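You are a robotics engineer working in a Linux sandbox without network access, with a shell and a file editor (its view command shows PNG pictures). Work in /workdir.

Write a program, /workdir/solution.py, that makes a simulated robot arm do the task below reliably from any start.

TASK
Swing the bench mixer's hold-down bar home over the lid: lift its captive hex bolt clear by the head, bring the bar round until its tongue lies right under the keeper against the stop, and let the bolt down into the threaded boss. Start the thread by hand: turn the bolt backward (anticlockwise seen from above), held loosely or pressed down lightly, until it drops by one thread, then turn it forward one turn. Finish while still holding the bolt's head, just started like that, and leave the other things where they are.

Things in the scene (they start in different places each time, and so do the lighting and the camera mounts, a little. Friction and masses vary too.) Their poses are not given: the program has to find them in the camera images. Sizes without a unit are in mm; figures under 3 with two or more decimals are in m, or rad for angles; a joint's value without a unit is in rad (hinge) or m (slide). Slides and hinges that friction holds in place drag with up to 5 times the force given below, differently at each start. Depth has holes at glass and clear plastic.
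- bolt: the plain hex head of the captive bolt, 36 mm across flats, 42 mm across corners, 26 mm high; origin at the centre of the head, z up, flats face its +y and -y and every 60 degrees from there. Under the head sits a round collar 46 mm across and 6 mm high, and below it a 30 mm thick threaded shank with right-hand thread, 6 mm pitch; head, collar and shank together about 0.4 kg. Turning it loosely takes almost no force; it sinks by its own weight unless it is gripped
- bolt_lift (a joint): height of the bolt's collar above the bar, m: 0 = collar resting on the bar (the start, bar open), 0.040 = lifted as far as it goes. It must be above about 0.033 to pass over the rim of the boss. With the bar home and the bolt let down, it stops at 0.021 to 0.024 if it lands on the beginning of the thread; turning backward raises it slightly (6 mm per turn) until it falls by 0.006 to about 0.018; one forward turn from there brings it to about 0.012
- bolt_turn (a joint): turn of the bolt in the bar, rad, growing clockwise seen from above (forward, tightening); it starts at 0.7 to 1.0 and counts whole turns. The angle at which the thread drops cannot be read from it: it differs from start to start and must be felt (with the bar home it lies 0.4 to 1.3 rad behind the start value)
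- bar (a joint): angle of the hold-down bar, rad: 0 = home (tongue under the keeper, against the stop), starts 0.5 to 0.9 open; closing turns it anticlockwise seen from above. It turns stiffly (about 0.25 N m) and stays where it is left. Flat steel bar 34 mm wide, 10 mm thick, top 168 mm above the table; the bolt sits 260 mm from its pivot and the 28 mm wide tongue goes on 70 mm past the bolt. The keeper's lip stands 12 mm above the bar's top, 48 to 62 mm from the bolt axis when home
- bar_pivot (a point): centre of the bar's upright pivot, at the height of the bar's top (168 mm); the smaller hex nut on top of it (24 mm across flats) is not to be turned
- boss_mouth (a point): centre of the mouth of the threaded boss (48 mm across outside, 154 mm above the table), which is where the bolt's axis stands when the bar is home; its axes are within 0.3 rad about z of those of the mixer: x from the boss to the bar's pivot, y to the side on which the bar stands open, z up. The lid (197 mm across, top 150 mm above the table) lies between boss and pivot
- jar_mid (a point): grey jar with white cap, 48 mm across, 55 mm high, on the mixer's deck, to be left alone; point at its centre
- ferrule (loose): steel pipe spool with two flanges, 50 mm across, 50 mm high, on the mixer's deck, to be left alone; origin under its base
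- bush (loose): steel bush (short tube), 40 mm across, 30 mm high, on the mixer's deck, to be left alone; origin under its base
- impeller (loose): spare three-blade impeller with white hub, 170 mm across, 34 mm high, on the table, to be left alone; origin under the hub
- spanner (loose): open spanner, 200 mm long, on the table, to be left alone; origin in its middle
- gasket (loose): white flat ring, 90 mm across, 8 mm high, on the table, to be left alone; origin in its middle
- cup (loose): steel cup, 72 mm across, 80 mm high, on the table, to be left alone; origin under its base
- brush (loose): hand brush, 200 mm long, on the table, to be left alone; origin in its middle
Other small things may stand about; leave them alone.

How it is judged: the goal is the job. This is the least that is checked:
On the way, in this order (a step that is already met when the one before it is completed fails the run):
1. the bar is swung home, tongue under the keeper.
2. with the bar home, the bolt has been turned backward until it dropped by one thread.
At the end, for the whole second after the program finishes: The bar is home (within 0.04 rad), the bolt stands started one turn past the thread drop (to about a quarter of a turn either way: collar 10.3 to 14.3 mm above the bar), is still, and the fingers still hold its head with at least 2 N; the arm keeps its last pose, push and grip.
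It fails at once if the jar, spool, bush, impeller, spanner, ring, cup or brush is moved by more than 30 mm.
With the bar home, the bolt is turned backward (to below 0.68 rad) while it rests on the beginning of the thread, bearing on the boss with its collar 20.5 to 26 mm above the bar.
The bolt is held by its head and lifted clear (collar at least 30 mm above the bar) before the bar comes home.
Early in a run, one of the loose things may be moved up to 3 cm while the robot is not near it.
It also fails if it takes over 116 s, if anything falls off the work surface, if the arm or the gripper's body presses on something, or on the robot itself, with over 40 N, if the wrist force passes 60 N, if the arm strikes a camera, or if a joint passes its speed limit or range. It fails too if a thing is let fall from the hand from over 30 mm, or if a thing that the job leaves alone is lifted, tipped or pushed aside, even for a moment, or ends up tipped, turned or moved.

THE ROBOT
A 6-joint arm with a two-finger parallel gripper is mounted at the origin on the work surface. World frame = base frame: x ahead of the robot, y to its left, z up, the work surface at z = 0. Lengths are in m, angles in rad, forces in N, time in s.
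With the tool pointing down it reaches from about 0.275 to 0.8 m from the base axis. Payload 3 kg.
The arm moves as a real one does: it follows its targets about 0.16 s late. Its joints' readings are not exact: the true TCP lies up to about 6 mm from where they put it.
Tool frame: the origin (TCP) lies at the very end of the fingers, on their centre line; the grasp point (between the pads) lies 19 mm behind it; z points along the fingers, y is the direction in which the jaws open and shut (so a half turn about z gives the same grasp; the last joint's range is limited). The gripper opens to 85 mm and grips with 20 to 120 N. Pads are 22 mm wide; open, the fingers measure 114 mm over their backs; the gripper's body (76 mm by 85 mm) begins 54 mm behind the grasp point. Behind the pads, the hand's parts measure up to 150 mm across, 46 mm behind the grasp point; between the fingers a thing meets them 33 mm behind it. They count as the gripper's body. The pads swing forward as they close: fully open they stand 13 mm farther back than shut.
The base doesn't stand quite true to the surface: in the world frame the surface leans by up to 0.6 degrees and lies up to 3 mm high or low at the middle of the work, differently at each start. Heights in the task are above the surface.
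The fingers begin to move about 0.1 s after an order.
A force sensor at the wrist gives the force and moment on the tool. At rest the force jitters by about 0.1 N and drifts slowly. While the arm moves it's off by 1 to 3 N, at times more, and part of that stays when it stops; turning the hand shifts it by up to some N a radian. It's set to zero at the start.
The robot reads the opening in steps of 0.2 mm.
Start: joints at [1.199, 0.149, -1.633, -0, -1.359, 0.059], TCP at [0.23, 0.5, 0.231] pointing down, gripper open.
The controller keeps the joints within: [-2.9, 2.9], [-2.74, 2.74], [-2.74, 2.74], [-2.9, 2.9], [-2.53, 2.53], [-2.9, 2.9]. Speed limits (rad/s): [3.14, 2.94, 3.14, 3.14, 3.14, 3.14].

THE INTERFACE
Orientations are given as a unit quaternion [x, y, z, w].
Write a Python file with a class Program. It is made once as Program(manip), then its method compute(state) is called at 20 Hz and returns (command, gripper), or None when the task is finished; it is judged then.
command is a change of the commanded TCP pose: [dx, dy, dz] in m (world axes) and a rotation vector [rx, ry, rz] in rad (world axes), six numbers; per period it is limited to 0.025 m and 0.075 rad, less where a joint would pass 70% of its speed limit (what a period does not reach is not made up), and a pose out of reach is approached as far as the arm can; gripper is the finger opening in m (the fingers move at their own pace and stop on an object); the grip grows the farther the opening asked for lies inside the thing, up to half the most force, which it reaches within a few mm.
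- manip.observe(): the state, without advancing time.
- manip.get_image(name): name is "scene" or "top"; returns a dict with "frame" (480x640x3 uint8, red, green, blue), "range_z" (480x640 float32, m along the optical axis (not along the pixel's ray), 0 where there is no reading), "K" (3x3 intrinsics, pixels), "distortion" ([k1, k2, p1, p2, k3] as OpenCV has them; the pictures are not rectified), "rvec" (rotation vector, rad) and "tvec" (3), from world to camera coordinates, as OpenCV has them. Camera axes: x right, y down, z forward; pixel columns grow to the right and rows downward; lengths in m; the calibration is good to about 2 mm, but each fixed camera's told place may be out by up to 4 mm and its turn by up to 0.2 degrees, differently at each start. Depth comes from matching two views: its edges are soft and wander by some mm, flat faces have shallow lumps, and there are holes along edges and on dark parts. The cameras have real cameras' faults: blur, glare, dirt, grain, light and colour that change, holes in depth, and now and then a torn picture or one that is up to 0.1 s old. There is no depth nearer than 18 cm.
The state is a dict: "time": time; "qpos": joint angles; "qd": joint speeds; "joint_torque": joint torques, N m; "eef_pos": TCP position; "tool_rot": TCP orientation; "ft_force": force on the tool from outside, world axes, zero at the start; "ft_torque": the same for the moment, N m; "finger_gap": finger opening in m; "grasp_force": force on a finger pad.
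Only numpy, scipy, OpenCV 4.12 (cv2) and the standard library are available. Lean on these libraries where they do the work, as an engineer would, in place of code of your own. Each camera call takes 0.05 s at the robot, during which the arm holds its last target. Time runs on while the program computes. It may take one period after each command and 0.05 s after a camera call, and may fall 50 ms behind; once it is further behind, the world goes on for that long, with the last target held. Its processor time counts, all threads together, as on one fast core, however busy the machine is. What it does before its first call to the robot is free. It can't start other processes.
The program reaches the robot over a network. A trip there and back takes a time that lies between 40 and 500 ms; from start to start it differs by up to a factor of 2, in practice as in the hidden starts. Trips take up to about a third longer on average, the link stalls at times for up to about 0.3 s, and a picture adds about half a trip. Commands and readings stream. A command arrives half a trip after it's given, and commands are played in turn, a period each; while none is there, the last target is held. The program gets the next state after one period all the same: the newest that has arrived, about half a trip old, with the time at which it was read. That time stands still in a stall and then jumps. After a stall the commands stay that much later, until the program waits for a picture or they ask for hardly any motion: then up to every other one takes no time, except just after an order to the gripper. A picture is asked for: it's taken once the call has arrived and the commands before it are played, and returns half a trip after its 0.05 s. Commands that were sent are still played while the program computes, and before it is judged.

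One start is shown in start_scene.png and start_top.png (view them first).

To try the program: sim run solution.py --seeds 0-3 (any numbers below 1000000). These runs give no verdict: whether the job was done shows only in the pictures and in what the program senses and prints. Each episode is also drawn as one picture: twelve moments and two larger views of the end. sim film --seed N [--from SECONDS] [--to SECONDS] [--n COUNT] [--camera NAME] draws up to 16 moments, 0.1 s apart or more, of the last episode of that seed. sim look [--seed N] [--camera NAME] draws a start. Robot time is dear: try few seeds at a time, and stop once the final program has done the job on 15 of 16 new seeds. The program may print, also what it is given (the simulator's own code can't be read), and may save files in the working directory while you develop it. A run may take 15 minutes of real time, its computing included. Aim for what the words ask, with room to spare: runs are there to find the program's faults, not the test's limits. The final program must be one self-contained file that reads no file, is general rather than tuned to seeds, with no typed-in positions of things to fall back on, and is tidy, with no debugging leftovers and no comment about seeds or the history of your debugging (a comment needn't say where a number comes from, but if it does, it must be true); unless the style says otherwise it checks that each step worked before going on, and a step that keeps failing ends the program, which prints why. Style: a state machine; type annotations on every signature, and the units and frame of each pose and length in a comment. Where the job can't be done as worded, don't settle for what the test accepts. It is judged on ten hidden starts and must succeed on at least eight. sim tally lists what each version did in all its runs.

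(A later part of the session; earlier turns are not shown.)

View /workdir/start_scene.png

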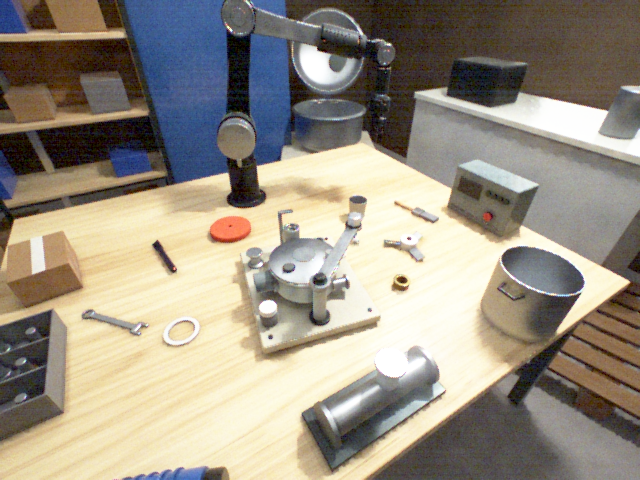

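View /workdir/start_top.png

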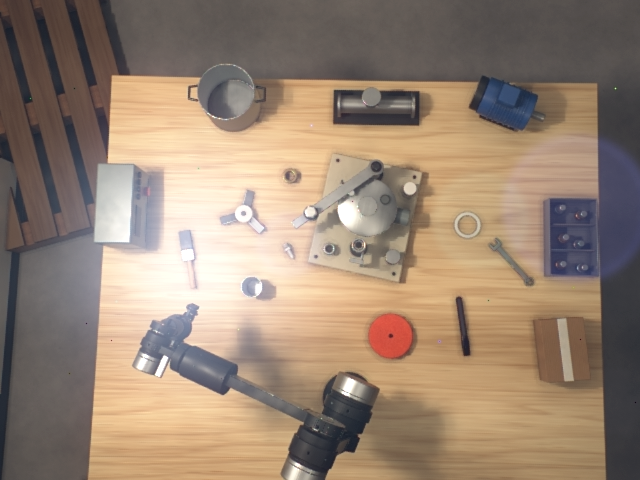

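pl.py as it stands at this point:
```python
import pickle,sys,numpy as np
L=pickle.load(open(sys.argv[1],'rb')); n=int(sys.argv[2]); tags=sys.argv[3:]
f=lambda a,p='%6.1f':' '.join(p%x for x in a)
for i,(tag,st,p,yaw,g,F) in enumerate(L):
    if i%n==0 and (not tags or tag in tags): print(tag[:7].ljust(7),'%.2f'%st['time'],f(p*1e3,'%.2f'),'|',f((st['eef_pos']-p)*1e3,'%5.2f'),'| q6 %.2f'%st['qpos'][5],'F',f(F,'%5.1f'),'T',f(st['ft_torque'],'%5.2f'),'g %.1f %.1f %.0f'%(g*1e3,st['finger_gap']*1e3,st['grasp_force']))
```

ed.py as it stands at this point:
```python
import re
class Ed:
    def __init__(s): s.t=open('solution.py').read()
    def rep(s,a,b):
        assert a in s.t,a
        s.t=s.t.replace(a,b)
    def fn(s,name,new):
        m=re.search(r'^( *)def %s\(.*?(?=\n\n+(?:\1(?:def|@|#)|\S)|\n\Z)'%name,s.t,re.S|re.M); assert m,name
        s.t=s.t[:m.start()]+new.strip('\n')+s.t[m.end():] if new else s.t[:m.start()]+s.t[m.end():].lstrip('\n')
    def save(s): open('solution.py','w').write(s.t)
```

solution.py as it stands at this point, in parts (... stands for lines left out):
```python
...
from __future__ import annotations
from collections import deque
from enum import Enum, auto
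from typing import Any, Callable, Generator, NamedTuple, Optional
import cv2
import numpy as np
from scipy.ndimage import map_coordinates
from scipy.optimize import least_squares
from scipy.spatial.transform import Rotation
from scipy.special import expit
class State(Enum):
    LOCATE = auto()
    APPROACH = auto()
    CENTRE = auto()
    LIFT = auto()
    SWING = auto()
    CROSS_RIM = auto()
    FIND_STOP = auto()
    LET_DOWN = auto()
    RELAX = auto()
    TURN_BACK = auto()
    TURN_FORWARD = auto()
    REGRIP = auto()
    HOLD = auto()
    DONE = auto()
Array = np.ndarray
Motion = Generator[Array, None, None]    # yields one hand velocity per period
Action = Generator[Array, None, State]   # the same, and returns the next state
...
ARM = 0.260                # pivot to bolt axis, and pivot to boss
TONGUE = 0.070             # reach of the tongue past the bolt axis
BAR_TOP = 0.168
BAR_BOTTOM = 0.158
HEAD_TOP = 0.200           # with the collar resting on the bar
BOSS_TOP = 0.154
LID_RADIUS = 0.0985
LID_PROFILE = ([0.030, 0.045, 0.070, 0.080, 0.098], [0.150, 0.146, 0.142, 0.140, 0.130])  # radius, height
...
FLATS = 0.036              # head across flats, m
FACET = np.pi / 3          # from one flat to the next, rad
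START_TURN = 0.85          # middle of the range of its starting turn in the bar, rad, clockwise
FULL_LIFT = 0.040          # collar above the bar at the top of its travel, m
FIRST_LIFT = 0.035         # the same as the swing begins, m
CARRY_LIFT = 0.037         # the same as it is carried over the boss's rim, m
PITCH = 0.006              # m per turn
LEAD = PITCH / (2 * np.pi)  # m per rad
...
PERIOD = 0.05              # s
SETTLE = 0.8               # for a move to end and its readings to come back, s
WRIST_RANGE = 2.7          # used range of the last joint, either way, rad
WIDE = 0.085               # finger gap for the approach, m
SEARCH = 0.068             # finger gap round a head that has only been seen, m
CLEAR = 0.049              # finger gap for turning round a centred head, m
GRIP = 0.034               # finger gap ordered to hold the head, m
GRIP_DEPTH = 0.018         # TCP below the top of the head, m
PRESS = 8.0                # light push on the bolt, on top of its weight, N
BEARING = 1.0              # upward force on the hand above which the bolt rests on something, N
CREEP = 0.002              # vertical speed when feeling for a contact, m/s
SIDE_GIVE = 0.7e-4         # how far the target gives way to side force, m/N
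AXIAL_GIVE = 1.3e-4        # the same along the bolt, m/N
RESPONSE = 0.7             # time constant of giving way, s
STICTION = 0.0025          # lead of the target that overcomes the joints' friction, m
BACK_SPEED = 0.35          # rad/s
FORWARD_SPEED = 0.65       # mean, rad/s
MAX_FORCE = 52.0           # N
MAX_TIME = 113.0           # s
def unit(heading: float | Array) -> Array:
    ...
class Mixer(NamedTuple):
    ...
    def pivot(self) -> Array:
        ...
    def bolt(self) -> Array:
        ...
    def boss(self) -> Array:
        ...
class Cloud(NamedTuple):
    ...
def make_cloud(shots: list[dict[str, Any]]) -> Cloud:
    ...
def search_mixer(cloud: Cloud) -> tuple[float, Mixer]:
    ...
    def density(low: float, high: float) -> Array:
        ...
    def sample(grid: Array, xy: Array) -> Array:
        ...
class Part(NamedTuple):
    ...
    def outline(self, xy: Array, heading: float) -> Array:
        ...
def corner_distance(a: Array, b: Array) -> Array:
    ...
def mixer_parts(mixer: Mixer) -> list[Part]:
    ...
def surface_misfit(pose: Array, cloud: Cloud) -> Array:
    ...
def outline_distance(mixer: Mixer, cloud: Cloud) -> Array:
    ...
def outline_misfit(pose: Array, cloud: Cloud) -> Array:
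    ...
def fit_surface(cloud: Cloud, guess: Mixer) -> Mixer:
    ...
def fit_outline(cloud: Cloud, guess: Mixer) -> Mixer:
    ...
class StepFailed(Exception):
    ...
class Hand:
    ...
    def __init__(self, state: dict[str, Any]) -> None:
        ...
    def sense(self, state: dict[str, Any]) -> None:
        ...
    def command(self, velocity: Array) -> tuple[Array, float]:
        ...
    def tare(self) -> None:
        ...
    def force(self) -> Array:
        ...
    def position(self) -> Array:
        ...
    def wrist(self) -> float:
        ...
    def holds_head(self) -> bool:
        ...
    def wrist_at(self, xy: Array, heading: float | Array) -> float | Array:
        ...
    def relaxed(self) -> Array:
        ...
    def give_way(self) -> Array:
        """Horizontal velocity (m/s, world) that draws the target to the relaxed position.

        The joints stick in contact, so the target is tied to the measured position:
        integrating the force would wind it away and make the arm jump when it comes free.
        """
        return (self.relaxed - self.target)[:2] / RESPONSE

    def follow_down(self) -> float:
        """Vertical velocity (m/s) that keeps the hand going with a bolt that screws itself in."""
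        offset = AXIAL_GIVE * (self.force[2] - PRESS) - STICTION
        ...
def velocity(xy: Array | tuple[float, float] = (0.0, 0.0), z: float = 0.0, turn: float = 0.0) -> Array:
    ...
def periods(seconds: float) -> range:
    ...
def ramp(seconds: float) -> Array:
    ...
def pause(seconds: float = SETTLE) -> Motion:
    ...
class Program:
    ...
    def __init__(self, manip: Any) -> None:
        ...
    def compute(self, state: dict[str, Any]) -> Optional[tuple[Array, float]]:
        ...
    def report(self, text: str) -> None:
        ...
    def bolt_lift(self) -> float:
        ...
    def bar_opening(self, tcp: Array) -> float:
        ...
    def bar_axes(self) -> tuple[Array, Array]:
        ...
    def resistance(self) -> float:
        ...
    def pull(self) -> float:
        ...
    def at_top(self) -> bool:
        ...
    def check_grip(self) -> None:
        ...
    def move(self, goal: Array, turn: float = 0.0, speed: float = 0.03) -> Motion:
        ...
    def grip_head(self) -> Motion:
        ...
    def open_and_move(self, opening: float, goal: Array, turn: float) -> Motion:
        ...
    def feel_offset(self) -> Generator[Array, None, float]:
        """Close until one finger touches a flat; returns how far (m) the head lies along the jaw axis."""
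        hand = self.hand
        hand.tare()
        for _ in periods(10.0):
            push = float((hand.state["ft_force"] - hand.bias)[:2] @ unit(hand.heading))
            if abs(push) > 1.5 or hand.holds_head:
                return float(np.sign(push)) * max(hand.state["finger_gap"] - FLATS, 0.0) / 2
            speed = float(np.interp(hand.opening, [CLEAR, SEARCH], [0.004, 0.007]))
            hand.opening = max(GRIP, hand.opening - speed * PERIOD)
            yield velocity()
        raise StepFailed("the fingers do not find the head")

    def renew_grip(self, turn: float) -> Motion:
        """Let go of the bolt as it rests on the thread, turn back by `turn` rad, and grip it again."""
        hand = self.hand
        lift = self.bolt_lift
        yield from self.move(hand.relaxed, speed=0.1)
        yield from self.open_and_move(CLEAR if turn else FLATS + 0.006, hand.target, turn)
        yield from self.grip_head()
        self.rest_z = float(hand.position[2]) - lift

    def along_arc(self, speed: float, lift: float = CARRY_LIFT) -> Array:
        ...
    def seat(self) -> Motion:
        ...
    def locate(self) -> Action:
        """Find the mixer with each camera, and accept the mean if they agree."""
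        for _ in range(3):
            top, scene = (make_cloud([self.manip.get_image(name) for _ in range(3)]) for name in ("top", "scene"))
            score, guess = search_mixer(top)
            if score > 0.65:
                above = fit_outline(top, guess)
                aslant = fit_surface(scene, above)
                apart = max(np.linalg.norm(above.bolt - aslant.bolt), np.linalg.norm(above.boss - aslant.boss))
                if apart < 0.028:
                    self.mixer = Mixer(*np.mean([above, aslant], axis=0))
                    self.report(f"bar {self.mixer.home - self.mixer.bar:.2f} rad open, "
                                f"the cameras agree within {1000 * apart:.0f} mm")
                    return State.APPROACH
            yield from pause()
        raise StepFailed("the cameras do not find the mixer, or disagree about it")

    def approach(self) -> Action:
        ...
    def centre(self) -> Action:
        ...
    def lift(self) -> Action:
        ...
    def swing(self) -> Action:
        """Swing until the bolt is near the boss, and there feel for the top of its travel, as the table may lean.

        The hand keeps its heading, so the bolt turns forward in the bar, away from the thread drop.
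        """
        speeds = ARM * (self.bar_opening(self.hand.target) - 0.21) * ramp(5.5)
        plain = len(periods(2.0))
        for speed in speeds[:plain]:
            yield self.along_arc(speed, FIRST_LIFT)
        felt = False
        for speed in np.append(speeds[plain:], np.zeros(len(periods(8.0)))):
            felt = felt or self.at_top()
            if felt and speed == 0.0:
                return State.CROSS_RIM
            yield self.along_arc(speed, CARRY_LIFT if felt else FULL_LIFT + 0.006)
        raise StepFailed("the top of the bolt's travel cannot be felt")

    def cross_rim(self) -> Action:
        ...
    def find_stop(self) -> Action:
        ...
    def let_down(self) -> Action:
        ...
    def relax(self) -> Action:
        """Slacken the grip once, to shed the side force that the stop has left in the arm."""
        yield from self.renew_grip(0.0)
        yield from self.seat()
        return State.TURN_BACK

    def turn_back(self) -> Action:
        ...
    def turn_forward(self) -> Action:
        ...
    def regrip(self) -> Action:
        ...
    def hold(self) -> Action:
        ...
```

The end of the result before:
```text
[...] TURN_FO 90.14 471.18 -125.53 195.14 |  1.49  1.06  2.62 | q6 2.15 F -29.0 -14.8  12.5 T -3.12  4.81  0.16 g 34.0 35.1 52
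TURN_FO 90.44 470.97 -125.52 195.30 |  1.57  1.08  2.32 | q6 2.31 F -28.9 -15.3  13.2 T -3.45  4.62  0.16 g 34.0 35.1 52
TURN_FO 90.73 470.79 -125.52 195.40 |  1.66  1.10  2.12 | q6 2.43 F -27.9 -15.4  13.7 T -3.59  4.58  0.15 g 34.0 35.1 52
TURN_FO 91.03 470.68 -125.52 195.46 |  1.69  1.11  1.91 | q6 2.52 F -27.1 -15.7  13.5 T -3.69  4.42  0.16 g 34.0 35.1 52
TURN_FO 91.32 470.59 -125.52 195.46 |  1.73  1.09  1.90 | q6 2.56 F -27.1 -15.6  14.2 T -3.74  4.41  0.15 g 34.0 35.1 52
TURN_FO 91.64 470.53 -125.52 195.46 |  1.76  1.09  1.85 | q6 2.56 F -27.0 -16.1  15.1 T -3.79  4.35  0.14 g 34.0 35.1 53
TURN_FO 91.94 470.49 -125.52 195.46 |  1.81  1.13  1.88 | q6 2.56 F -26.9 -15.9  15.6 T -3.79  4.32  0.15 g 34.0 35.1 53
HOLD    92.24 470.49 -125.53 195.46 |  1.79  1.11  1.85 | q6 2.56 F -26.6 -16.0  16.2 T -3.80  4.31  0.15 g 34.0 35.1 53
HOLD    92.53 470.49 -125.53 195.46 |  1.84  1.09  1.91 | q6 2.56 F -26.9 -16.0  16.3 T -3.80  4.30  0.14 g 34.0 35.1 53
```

```bash
cd /workdir; python3 - <<'E'
import pickle,glob,numpy as np
for f in glob.glob('data/l*.pkl'):
    L=pickle.load(open(f,'rb')); L=[b for a,b in zip(L,L[1:]) if b[1]['time']>a[1]['time']]
    F=np.array([l[1]['ft_force'] for l in L]); G=np.array([l[1]['grasp_force'] for l in L]); gap=np.array([l[1]['finger_gap'] for l in L])
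    r=[];m=[]
    for i in range(8,len(L)-8):
        if L[i][0]!='APPROACH' and G[i-8:i+9].max()==0:
            b=np.median(F[i-8:i+9],0); r.append(np.linalg.norm(F[i]-b)); m.append(np.linalg.norm(np.median(F[i-1:i+2],0)-b))
    r=np.array(r); print(f,len(r),(r>1.5).sum(),r.max().round(1),'median3',np.max(m).round(1),'free grasp',G[gap>.06].max())
L=pickle.load(open('data/l748110.pkl','rb'))
print([(round(l[1]['finger_gap']*1e3,1),round(l[1]['grasp_force'],1),float(np.linalg.norm(l[5][:2]).round(1))) for l in L if 19<l[1]['time']<25.5 and l[1]['grasp_force']>0])
E
```

```text
data/l748110.pkl 332 0 1.4 median3 0.9 free grasp 0.0
data/l741123.pkl 250 0 1.2 median3 0.9 free grasp 0.0
data/l727387.pkl 317 1 1.7 median3 1.1 free grasp 0.0
data/l714205.pkl 302 2 1.7 median3 1.1 free grasp 0.0
data/l757462.pkl 338 0 1.4 median3 1.2 free grasp 0.0
data/l737176.pkl 313 0 1.4 median3 0.8 free grasp 0.0
data/l728459.pkl 348 0 1.2 median3 1.1 free grasp 0.0
data/l756512.pkl 356 0 1.4 median3 1.1 free grasp 0.0
data/l762660.pkl 396 0 1.4 median3 1.0 free grasp 0.0
data/l741832.pkl 342 0 1.2 median3 1.1 free grasp 0.0
data/l730974.pkl 332 2 1.6 median3 1.4 free grasp 0.0
data/l727439.pkl 459 1 1.5 median3 1.4 free grasp 0.0
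data/l744671.pkl 353 2 1.9 median3 1.1 free grasp 0.0
data/l755950.pkl 361 0 1.5 median3 1.2 free grasp 0.0
[(44.0, 0.2, 0.7), (43.7, 0.9, 1.8), (43.5, 1.6, 3.6), (43.5, 1.5, 3.3), (43.5, 1.9, 3.9), (43.4, 2.6, 5.5), (43.2, 2.9, 6.2), (43.1, 3.2, 6.7), (42.7, 2.5, 5.5), (42.6, 3.1, 6.4), (42.4, 3.2, 6.8), (42.3, 3.2, 7.2), (42.0, 3.2, 7.2), (41.8, 3.2, 7.0), (41.7, 3.2, 6.7)]
```

```bash
cd /workdir; python3 - <<'E'
import pickle,glob,numpy as np
np.set_printoptions(precision=1,suppress=True,linewidth=200)
L=pickle.load(open('data/l728459.pkl','rb'))
for l in [l for l in L if l[1]['grasp_force']==0 and l[0]!='APPROACH'][::16]: print(l[0],round(l[1]['time'],1),round(l[1]['qpos'][5],2),l[1]['ft_force'],l[5])
for f in glob.glob('data/l*.pkl'):
    L=[l for l in pickle.load(open(f,'rb')) if l[0]=='REGRIP' and l[1]['finger_gap']>.048]
    if L: print(f,L[0][1]['qpos'][5].round(1),np.mean([l[1]['ft_force'] for l in L[:4]],0),L[-1][1]['qpos'][5].round(1),np.mean([l[1]['ft_force'] for l in L[-4:]],0))
E
```

```text
CENTRE 10.8 0.48 [-0.6 -0.2  0. ] [-0.  0.  0.]
CENTRE 11.6 0.48 [-0.7 -0.1 -0.1] [-0.2  0.1 -0.1]
CENTRE 12.4 0.48 [-0.6 -0.3  0.1] [-0.1 -0.   0.1]
CENTRE 13.2 0.48 [-0.4 -0.4 -0. ] [ 0.1 -0.1 -0. ]
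CENTRE 15.4 0.36 [-0.8 -0.6  0.5] [-0.3 -0.3  0.5]
CENTRE 16.2 -0.38 [-0.8 -0.1 -0.5] [-0.2  0.1 -0.5]
CENTRE 17.0 -0.57 [-0.3 -0.2  0.2] [-0.2 -0.   0.2]
CENTRE 17.8 -0.57 [-0.2 -0.1 -0.3] [-0.1  0.2 -0.3]
CENTRE 18.6 -0.57 [-0.3 -0.3 -0.1] [-0.2 -0.  -0.1]
CENTRE 19.4 -0.57 [-0.2 -0.3 -0. ] [-0.  -0.1 -0. ]
CENTRE 20.2 -0.57 [-0.1 -0.2 -0.1] [-0.   0.  -0.1]
CENTRE 21.0 -0.57 [-0.1 -0.2  0. ] [0. 0. 0.]
CENTRE 21.8 -0.57 [-0.2 -0.3 -0.3] [-0.  -0.  -0.3]
CENTRE 22.6 -0.57 [-0.2 -0.3 -0.2] [-0.1 -0.1 -0.2]
CENTRE 24.1 -0.57 [-0.1 -0.3 -0.2] [ 0.  -0.  -0.2]
CENTRE 24.9 -0.17 [-0.2  0.2 -0.2] [-0.1  0.4 -0.2]
CENTRE 25.6 0.75 [-0.5 -0.6  0.8] [-0.4 -0.4  0.8]
CENTRE 26.5 1.48 [-0.8 -0.1 -0.2] [-0.6  0.1 -0.2]
CENTRE 27.3 1.53 [-0.6 -0.1 -0.2] [-0.  -0.2  0.1]
REGRIP 79.2 2.4 [-0.5  0.  -0.4] [-7.2 -2.9 -1.1]
REGRIP 80.0 2.17 [-1.   0.  -0.7] [-7.6 -2.9 -1.4]
REGRIP 80.6 1.56 [-0.8 -0.2 -0.8] [-7.4 -3.1 -1.5]
REGRIP 81.6 0.48 [-0.5 -0.1 -0.1] [-7.2 -3.  -0.9]
REGRIP 82.4 -0.4 [ 0.3 -1.3  0.1] [-6.3 -4.2 -0.7]
REGRIP 83.2 -0.73 [ 0.1 -0.3 -0.6] [-6.5 -3.2 -1.3]
REGRIP 84.0 -0.74 [ 0.   0.  -0.4] [-0.   0.2 -0.1]
data/l748110.pkl 1.9 [ 0.  -1.4 -0.2] -1.3 [ 0.1 -0.2 -0.2]
data/l727387.pkl 2.2 [-0.6  0.2  0.2] -1.0 [-0.1 -0.   0.1]
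data/l714205.pkl 1.9 [-0.4 -0.4  0.1] -1.3 [-0.1  0.1 -0.1]
data/l757462.pkl 2.3 [1.  0.7 0.1] -0.9 [0.1 0.1 0.1]
data/l737176.pkl 1.7 [-1.   1.   0.1] -1.4 [0.3 0.1 0.2]
data/l728459.pkl 2.4 [-0.6  0.1 -0.4] -0.7 [-0.  -0.1 -0.4]
data/l756512.pkl 2.3 [ 0.2 -1.   0.1] -0.8 [ 0.1  0.1 -0.1]
data/l762660.pkl 2.3 [-1.2  0.3 -0.4] -0.8 [-0.2 -0.5 -0.4]
data/l741832.pkl 1.5 [-0.4 -1.2  0. ] -1.6 [-0.4  0.2 -0.1]
data/l730974.pkl 1.9 [ 1.   1.7 -0.1] -1.3 [ 0.2 -0.1 -0.2]
data/l727439.pkl 2.2 [-0.3  0.4 -0.3] -0.9 [-0.3  0.   0. ]
data/l744671.pkl 2.0 [-0.7 -0.4  0.1] -1.1 [ 0.2  0.1 -0.4]
data/l755950.pkl 2.1 [-0.6 -0.2  0.1] -1.1 [ 0.1 -0.3 -0.1]
```

```bash
cd /workdir; python3 pl.py data/l728459.pkl 3 RELAX
```

```text
RELAX   52.88 472.76 -123.90 197.34 | -0.32 -1.38  6.82 | q6 1.17 F   2.6  20.0   7.2 T  3.84 -0.58  0.02 g 34.0 35.9 65
RELAX   53.08 472.66 -123.87 201.70 | -0.26 -1.35  2.40 | q6 1.17 F   4.4  20.4  12.5 T  3.95 -0.95  0.01 g 34.0 35.9 65
RELAX   53.21 472.61 -123.85 204.17 | -0.23 -1.40 -0.10 | q6 1.17 F   4.6  20.4  12.3 T  3.96 -0.95  0.01 g 34.0 35.9 65
RELAX   53.38 472.61 -123.85 204.17 | -0.17 -1.39 -0.01 | q6 1.17 F   4.5  20.4  12.3 T  3.95 -0.95  0.01 g 42.0 35.9 65
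RELAX   53.54 472.61 -123.85 204.17 | -0.35 -1.37 -0.06 | q6 1.17 F  10.1  19.9   9.1 T  3.86 -2.10  0.01 g 42.0 35.9 65
RELAX   53.68 472.61 -123.85 204.17 | -1.18 -1.79 -0.00 | q6 1.17 F   0.2  -1.8  -0.4 T -0.12 -0.02 -0.01 g 42.0 41.2 0
RELAX   53.83 472.61 -123.85 204.17 | -2.24 -1.83  0.08 | q6 1.17 F   7.2   2.9   1.1 T  0.56 -1.37 -0.05 g 42.0 42.0 4
RELAX   53.96 472.61 -123.85 204.17 | -2.23 -1.82  0.10 | q6 1.17 F   7.3   3.0   1.3 T  0.55 -1.36 -0.05 g 42.0 42.0 4
RELAX   54.12 472.61 -123.85 204.17 | -2.24 -1.78  0.08 | q6 1.17 F   7.2   2.9   1.0 T  0.55 -1.36 -0.05 g 42.0 42.0 4
RELAX   54.24 472.61 -123.85 204.17 | -2.23 -1.79  0.07 | q6 1.17 F   7.4   2.9   1.1 T  0.55 -1.36 -0.05 g 42.0 42.0 4
RELAX   54.43 472.61 -123.85 204.17 | -2.24 -1.79  0.09 | q6 1.17 F   7.3   2.9   1.0 T  0.54 -1.36 -0.04 g 42.0 42.0 4
RELAX   54.53 472.61 -123.85 204.17 | -2.23 -1.78  0.03 | q6 1.17 F   7.3   2.9   1.0 T  0.55 -1.36 -0.05 g 42.0 42.0 4
RELAX   54.73 472.61 -123.85 204.17 | -2.24 -1.77  0.06 | q6 1.17 F   0.1   0.0  -0.2 T  0.56 -1.36 -0.05 g 40.8 42.0 4
RELAX   54.89 472.61 -123.85 204.17 | -2.22 -1.77  0.10 | q6 1.17 F  -0.1   0.3  -0.1 T  0.55 -1.36 -0.05 g 39.0 42.0 4
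RELAX   55.04 472.61 -123.85 204.17 | -2.21 -1.76  0.08 | q6 1.17 F   1.8   0.9   1.3 T  0.70 -1.69 -0.05 g 37.2 41.8 5
RELAX   55.19 472.61 -123.85 204.17 | -1.74 -1.77  0.49 | q6 1.17 F   8.0   4.5   0.9 T  1.43 -2.84 -0.05 g 35.4 40.1 8
RELAX   55.33 472.61 -123.85 204.17 | -1.29 -1.74  0.85 | q6 1.17 F  12.4   7.7  -0.5 T  1.99 -3.68 -0.06 g 34.0 38.7 11
RELAX   55.46 472.61 -123.85 204.17 | -1.01 -1.78  1.15 | q6 1.17 F  14.5  10.2   0.5 T  2.50 -4.14 -0.06 g 34.0 37.3 28
RELAX   55.59 472.61 -123.85 204.17 | -0.90 -1.78  1.32 | q6 1.17 F  11.8  11.3   5.1 T  2.68 -3.62 -0.07 g 34.0 36.2 57
RELAX   55.77 472.61 -123.85 204.17 | -0.90 -1.76  1.31 | q6 1.17 F  11.2  11.1   3.8 T  2.62 -3.48 -0.06 g 34.0 36.2 60
RELAX   55.88 472.61 -123.85 204.17 | -0.90 -1.79  1.33 | q6 1.17 F  11.4  11.1   3.8 T  2.63 -3.48 -0.07 g 34.0 36.2 60
RELAX   56.07 472.61 -123.85 204.17 | -0.89 -1.79  1.33 | q6 1.17 F  11.5  11.3   3.8 T  2.63 -3.49 -0.08 g 34.0 36.2 60
RELAX   56.22 472.59 -123.99 204.17 | -0.89 -1.64  1.32 | q6 1.17 F  11.3  11.1   3.9 T  2.63 -3.48 -0.07 g 34.0 36.2 60
RELAX   56.39 472.58 -124.16 204.17 | -0.88 -1.45  1.31 | q6 1.17 F  11.4  11.2   3.9 T  2.63 -3.48 -0.08 g 34.0 36.2 60
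RELAX   56.52 472.56 -124.30 204.17 | -0.87 -1.33  1.33 | q6 1.17 F  11.6  11.2   3.8 T  2.63 -3.48 -0.07 g 34.0 36.2 60
```

```bash
cd /workdir; python3 - <<'E'
from ed import *
e=Ed()
e.rep("CLEAR if turn else FLATS + 0.006","CLEAR")
e.rep("if felt and speed == 0.0:","if felt and speed == 0.0 and not self.at_top():")
e.rep("np.zeros(len(periods(8.0)))","np.zeros(len(periods(12.0)))")
e.rep("if abs(push) > 1.5 or hand.holds_head:",'if (abs(push) > 1.5 and hand.state["grasp_force"] > 0.3) or hand.holds_head:')
e.rep("apart < 0.028","apart < 0.040")
e.rep("aslant = fit_surface(scene, above)","aslant = fit_surface(scene, fit_surface(scene, above))  # the second pass picks its points anew")
e.rep('''        integrating the force would wind it away and make the arm jump when it comes free.
        """
        return (self.relaxed - self.target)[:2] / RESPONSE
''','''        integrating the force would wind it away and make the arm jump when it comes free.
        Side force beyond 12 N draws the target farther, to break the joints loose.
        """
        side = self.force[:2]
        excess = side * (1.0 - 12.0 / max(float(np.linalg.norm(side)), 12.0))
        return ((self.relaxed - self.target)[:2] + 2 * SIDE_GIVE * excess) / RESPONSE
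''')
e.rep('"""Slacken the grip once,','"""Let go for a moment,')
e.rep("plain = len(periods(2.0))","plain = len(periods(1.7))")
e.save()
E
python3 -c "import solution" && sim run solution.py --seeds 200-205 | grep -v "LIFT:\|drawn, pic\|printed" | tee final1
```

```text
seed 200: ran (89.47 s, 0.33 s of it while the program computed)
  peaks (forces smoothed over 0.04 s; joint_speed as a share of its limit): {'wrist_N': 25.64, 'joint_speed': 0.42}
      0.0 s LOCATE: bar 0.75 rad open, the cameras agree within 6 mm
     28.3 s CENTRE: head gripped -0.7 mm from where it was seen
     43.6 s FIND_STOP: stop felt +0.013 rad from where home was seen, drag 3.3 N
     49.7 s LET_DOWN: bolt rests at 22.2 mm
     67.0 s TURN_BACK: after 1.65 rad the bolt dropped by 5.7 mm to 18.2 mm
     87.9 s HOLD: 1.00 turn past the drop, drawn in by 6.2 mm to 12.0 mm, grip 55 N
seed 201: ran (98.31 s, 0.33 s of it while the program computed)
  peaks (forces smoothed over 0.04 s; joint_speed as a share of its limit): {'wrist_N': 30.03, 'joint_speed': 0.43}
      0.0 s LOCATE: bar 0.68 rad open, the cameras agree within 6 mm
     29.2 s CENTRE: head gripped +1.9 mm from where it was seen
     49.4 s FIND_STOP: stop felt -0.003 rad from where home was seen, drag 2.0 N
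     55.5 s LET_DOWN: bolt rests at 22.1 mm
     73.4 s TURN_BACK: after 1.82 rad the bolt dropped by 5.8 mm to 17.7 mm
     96.7 s HOLD: 1.00 turn past the drop, drawn in by 6.0 mm to 11.7 mm, grip 52 N
seed 202: ran (93.29 s, 0.32 s of it while the program computed)
  peaks (forces smoothed over 0.04 s; joint_speed as a share of its limit): {'wrist_N': 25.49, 'joint_speed': 0.43}
      0.0 s LOCATE: bar 0.52 rad open, the cameras agree within 4 mm
     28.4 s CENTRE: head gripped -3.4 mm from where it was seen
     44.0 s FIND_STOP: stop felt +0.011 rad from where home was seen, drag 3.5 N
     49.7 s LET_DOWN: bolt rests at 22.4 mm
     69.2 s TURN_BACK: after 1.67 rad the bolt dropped by 5.8 mm to 18.1 mm
     91.7 s HOLD: 1.00 turn past the drop, drawn in by 6.1 mm to 12.0 mm, grip 51 N
seed 203: ran (94.12 s, 0.41 s of it while the program computed)
  peaks (forces smoothed over 0.04 s; joint_speed as a share of its limit): {'wrist_N': 20.88, 'joint_speed': 0.42}
      0.0 s LOCATE: bar 0.88 rad open, the cameras agree within 11 mm
     27.5 s CENTRE: head gripped +3.0 mm from where it was seen
     48.1 s FIND_STOP: stop felt -0.002 rad from where home was seen, drag 3.2 N
     54.5 s LET_DOWN: bolt rests at 22.6 mm
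     70.7 s TURN_BACK: after 1.83 rad the bolt dropped by 5.9 mm to 18.3 mm
     92.6 s HOLD: 1.00 turn past the drop, drawn in by 6.0 mm to 12.3 mm, grip 56 N
seed 204: ran (86.58 s, 0.27 s of it while the program computed)
  peaks (forces smoothed over 0.04 s; joint_speed as a share of its limit): {'wrist_N': 38.18, 'joint_speed': 0.42}
      0.0 s LOCATE: bar 0.57 rad open, the cameras agree within 6 mm
     27.5 s CENTRE: head gripped -4.8 mm from where it was seen
     42.8 s FIND_STOP: stop felt +0.015 rad from where home was seen, drag 4.0 N
     48.8 s LET_DOWN: bolt rests at 22.2 mm
     63.9 s TURN_BACK: after 1.45 rad the bolt dropped by 5.8 mm to 17.7 mm
     84.9 s HOLD: 1.00 turn past the drop, drawn in by 6.1 mm to 11.6 mm, grip 53 N
seed 205: ran (88.88 s, 0.3 s of it while the program computed)
  peaks (forces smoothed over 0.04 s; joint_speed as a share of its limit): {'wrist_N': 23.41, 'joint_speed': 0.42}
      0.0 s LOCATE: bar 0.89 rad open, the cameras agree within 9 mm
     27.8 s CENTRE: head gripped +3.4 mm from where it was seen
     44.8 s FIND_STOP: stop felt +0.002 rad from where home was seen, drag 1.5 N
     50.9 s LET_DOWN: bolt rests at 22.4 mm
     66.1 s TURN_BACK: after 1.71 rad the bolt dropped by 5.8 mm to 18.0 mm
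     87.3 s HOLD: 1.00 turn past the drop, drawn in by 5.9 mm to 12.1 mm, grip 50 N
6 run
```

```bash
cd /workdir; sim run solution.py --seeds 206-215 | grep -v "LIFT:\|drawn, pic\|printed" | tee final2; sim tally; cp $(ls -t pics/*_215.png | head -1) last.png; awk 'length>120' solution.py
```

View /workdir/last.png

```text
seed 206: ran (94.8 s, 0.23 s of it while the program computed)
  peaks (forces smoothed over 0.04 s; joint_speed as a share of its limit): {'wrist_N': 21.54, 'joint_speed': 0.42}
      0.0 s LOCATE: bar 0.57 rad open, the cameras agree within 6 mm
     29.3 s CENTRE: head gripped -0.5 mm from where it was seen
     48.3 s FIND_STOP: stop felt +0.002 rad from where home was seen, drag 1.3 N
     54.3 s LET_DOWN: bolt rests at 22.1 mm
     70.8 s TURN_BACK: after 1.77 rad the bolt dropped by 5.8 mm to 18.0 mm
     93.2 s HOLD: 1.00 turn past the drop, drawn in by 6.0 mm to 12.0 mm, grip 51 N
seed 207: ran (93.94 s, 0.28 s of it while the program computed)
  peaks (forces smoothed over 0.04 s; joint_speed as a share of its limit): {'wrist_N': 27.68, 'joint_speed': 0.43}
      0.0 s LOCATE: bar 0.54 rad open, the cameras agree within 3 mm
     27.1 s CENTRE: head gripped +8.0 mm from where it was seen
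     45.0 s FIND_STOP: stop felt -0.002 rad from where home was seen, drag 1.8 N
     50.9 s LET_DOWN: bolt rests at 22.7 mm
     68.0 s TURN_BACK: after 1.53 rad the bolt dropped by 5.9 mm to 18.0 mm
     92.2 s HOLD: 1.00 turn past the drop, drawn in by 5.8 mm to 12.2 mm, grip 54 N
seed 208: ran (91.46 s, 0.32 s of it while the program computed)
  peaks (forces smoothed over 0.04 s; joint_speed as a share of its limit): {'wrist_N': 49.02, 'joint_speed': 0.42}
      0.0 s LOCATE: bar 0.80 rad open, the cameras agree within 9 mm
     28.6 s CENTRE: head gripped -1.4 mm from where it was seen
     44.6 s FIND_STOP: stop felt +0.005 rad from where home was seen, drag 3.8 N
     50.6 s LET_DOWN: bolt rests at 21.6 mm
     68.1 s TURN_BACK: after 2.14 rad the bolt dropped by 5.8 mm to 17.7 mm
     89.8 s HOLD: 1.00 turn past the drop, drawn in by 5.6 mm to 12.1 mm, grip 61 N
seed 209: ran (87.78 s, 0.42 s of it while the program computed)
  peaks (forces smoothed over 0.04 s; joint_speed as a share of its limit): {'wrist_N': 37.3, 'joint_speed': 0.42}
      0.0 s LOCATE: bar 0.80 rad open, the cameras agree within 15 mm
     28.2 s CENTRE: head gripped -2.5 mm from where it was seen
     43.3 s FIND_STOP: stop felt +0.016 rad from where home was seen, drag 1.1 N
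     48.9 s LET_DOWN: bolt rests at 22.4 mm
     65.2 s TURN_BACK: after 1.94 rad the bolt dropped by 5.9 mm to 18.2 mm
     86.2 s HOLD: 1.00 turn past the drop, drawn in by 6.0 mm to 12.1 mm, grip 53 N
seed 210: ran (97.34 s, 0.25 s of it while the program computed)
  peaks (forces smoothed over 0.04 s; joint_speed as a share of its limit): {'wrist_N': 25.45, 'joint_speed': 0.43}
      0.0 s LOCATE: bar 0.52 rad open, the cameras agree within 12 mm
     30.2 s CENTRE: head gripped +1.9 mm from where it was seen
     49.4 s FIND_STOP: stop felt +0.032 rad from where home was seen, drag 3.0 N
     55.1 s LET_DOWN: bolt rests at 22.8 mm
     71.8 s TURN_BACK: after 1.62 rad the bolt dropped by 6.0 mm to 18.2 mm
     95.7 s HOLD: 1.00 turn past the drop, drawn in by 6.1 mm to 12.1 mm, grip 52 N
seed 211: ran (94.49 s, 0.25 s of it while the program computed)
  peaks (forces smoothed over 0.04 s; joint_speed as a share of its limit): {'wrist_N': 24.04, 'joint_speed': 0.43}
      0.0 s LOCATE: bar 0.59 rad open, the cameras agree within 9 mm
     29.0 s CENTRE: head gripped +5.0 mm from where it was seen
     45.0 s FIND_STOP: stop felt +0.014 rad from where home was seen, drag 3.7 N
     51.1 s LET_DOWN: bolt rests at 22.2 mm
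     69.3 s TURN_BACK: after 1.79 rad the bolt dropped by 5.8 mm to 17.9 mm
     92.8 s HOLD: 1.00 turn past the drop, drawn in by 6.0 mm to 11.9 mm, grip 51 N
seed 212: ran (101.07 s, 0.37 s of it while the program computed)
  peaks (forces smoothed over 0.04 s; joint_speed as a share of its limit): {'wrist_N': 25.87, 'joint_speed': 0.43}
      0.0 s LOCATE: bar 0.65 rad open, the cameras agree within 11 mm
     29.6 s CENTRE: head gripped +1.6 mm from where it was seen
     50.7 s FIND_STOP: stop felt +0.009 rad from where home was seen, drag 0.6 N
     56.5 s LET_DOWN: bolt rests at 22.6 mm
     74.9 s TURN_BACK: after 1.77 rad the bolt dropped by 5.8 mm to 18.4 mm
     99.4 s HOLD: 1.00 turn past the drop, drawn in by 6.1 mm to 12.4 mm, grip 54 N
seed 213: ran (90.18 s, 0.33 s of it while the program computed)
  peaks (forces smoothed over 0.04 s; joint_speed as a share of its limit): {'wrist_N': 25.27, 'joint_speed': 0.42}
      0.0 s LOCATE: bar 0.54 rad open, the cameras agree within 13 mm
     28.5 s CENTRE: head gripped +3.5 mm from where it was seen
     47.2 s FIND_STOP: stop felt +0.003 rad from where home was seen, drag 2.1 N
     52.9 s LET_DOWN: bolt rests at 22.6 mm
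     67.5 s TURN_BACK: after 1.30 rad the bolt dropped by 5.8 mm to 17.9 mm
     88.5 s HOLD: 1.00 turn past the drop, drawn in by 6.1 mm to 11.9 mm, grip 53 N
seed 214: ran (101.36 s, 0.22 s of it while the program computed)
  peaks (forces smoothed over 0.04 s; joint_speed as a share of its limit): {'wrist_N': 25.66, 'joint_speed': 0.43}
      0.0 s LOCATE: bar 0.67 rad open, the cameras agree within 5 mm
     29.6 s CENTRE: head gripped +0.9 mm from where it was seen
     51.4 s FIND_STOP: stop felt +0.003 rad from where home was seen, drag 1.7 N
     57.3 s LET_DOWN: bolt rests at 22.3 mm
     75.3 s TURN_BACK: after 1.43 rad the bolt dropped by 5.8 mm to 17.9 mm
     99.8 s HOLD: 1.00 turn past the drop, drawn in by 6.1 mm to 11.8 mm, grip 52 N
seed 215: ran (101.1 s, 0.25 s of it while the program computed)
  peaks (forces smoothed over 0.04 s; joint_speed as a share of its limit): {'wrist_N': 24.71, 'joint_speed': 0.42}
      0.0 s LOCATE: bar 0.71 rad open, the cameras agree within 6 mm
     28.9 s CENTRE: head gripped +3.4 mm from where it was seen
     52.7 s FIND_STOP: stop felt -0.010 rad from where home was seen, drag 1.3 N
     58.7 s LET_DOWN: bolt rests at 22.5 mm
     78.0 s TURN_BACK: after 1.84 rad the bolt dropped by 5.9 mm to 18.1 mm
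     99.5 s HOLD: 1.00 turn past the drop, drawn in by 6.1 mm to 12.0 mm, grip 51 N
10 run
version 1, cap.py: 6 runs, on seeds 0-5; peak wrist force 0 N, highest fall 0 mm, largest shift of a thing to be left alone 0 mm
version 2, exp.py: 1 runs, on seeds 0; peak wrist force 14 N, highest fall 0 mm, largest shift of a thing to be left alone 0 mm
version 3, dev.py: 1 runs, on seeds 0; peak wrist force 21 N, highest fall 0 mm, largest shift of a thing to be left alone 0 mm
version 4, dev.py: 1 runs, on seeds 1; peak wrist force 22 N, highest fall 0 mm, largest shift of a thing to be left alone 0 mm
version 5, dev.py: 1 runs, on seeds 1; peak wrist force 33 N, highest fall 0 mm, largest shift of a thing to be left alone 0 mm
version 6, dev.py: 2 runs, on seeds 2-3; peak wrist force 45 N, highest fall 0 mm, largest shift of a thing to be left alone 0 mm
version 7, dev.py: 2 runs, on seeds 2-3; peak wrist force 39 N, highest fall 0 mm, largest shift of a thing to be left alone 0 mm
version 8, dev.py: 6 runs, on seeds 4-9; peak wrist force 40 N, highest fall 0 mm, largest shift of a thing to be left alone 0 mm
version 9, solution.py: 8 runs, on seeds 100-107; peak wrist force 44 N, highest fall 0 mm, largest shift of a thing to be left alone 0 mm
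version 10, dev.py: 3 runs, on seeds 103-105; peak wrist force 44 N, highest fall 0 mm, largest shift of a thing to be left alone 0 mm
version 11, solution.py as it stands: 16 runs, on seeds 200-215; peak wrist force 49 N, highest fall 0 mm, largest shift of a thing to be left alone 0 mm
```

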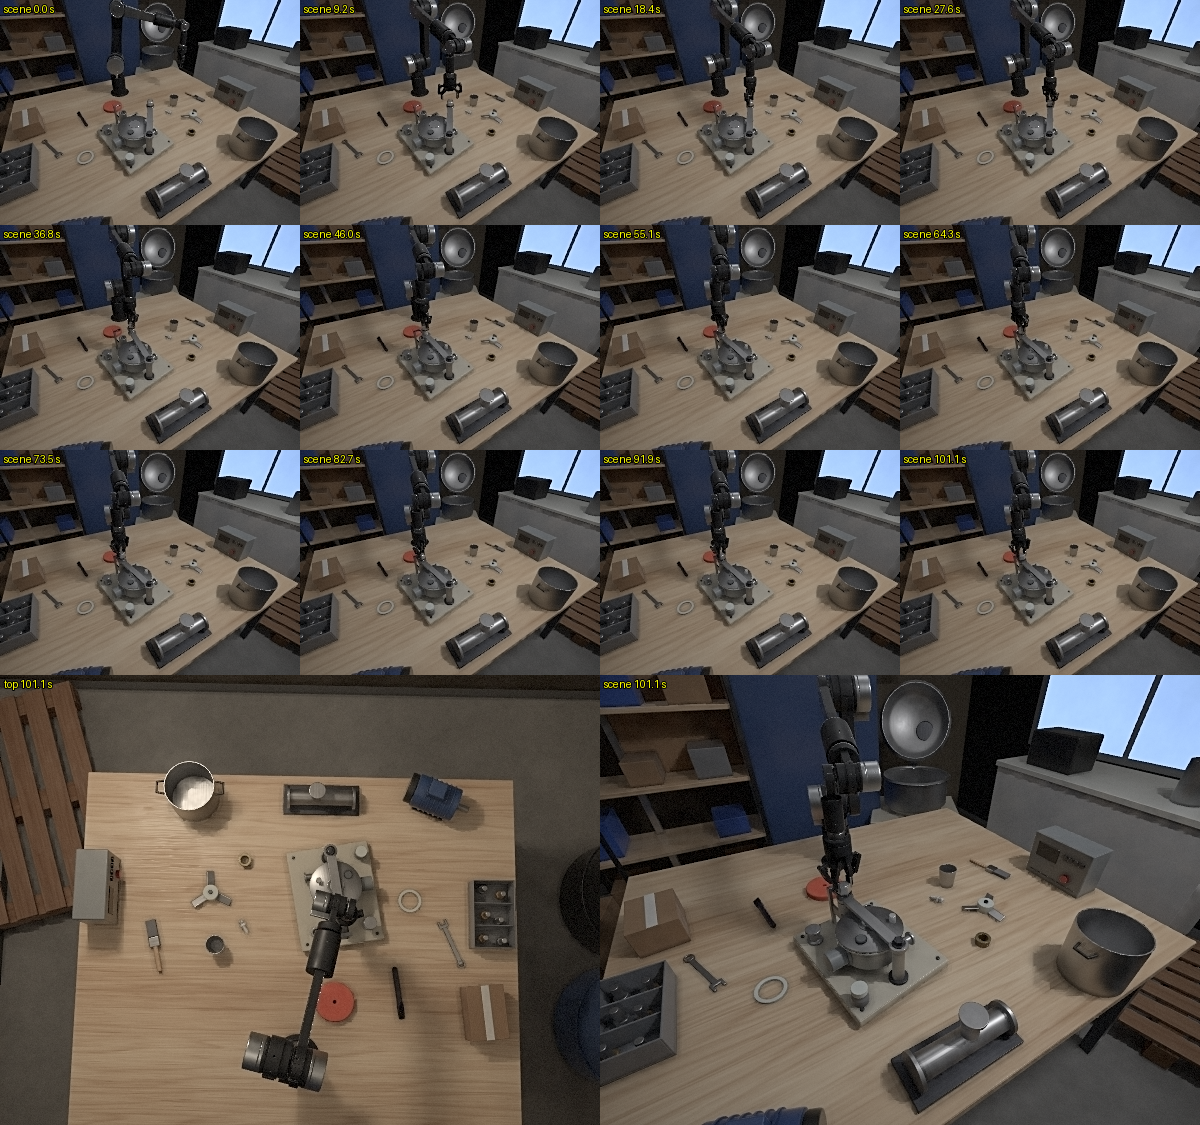

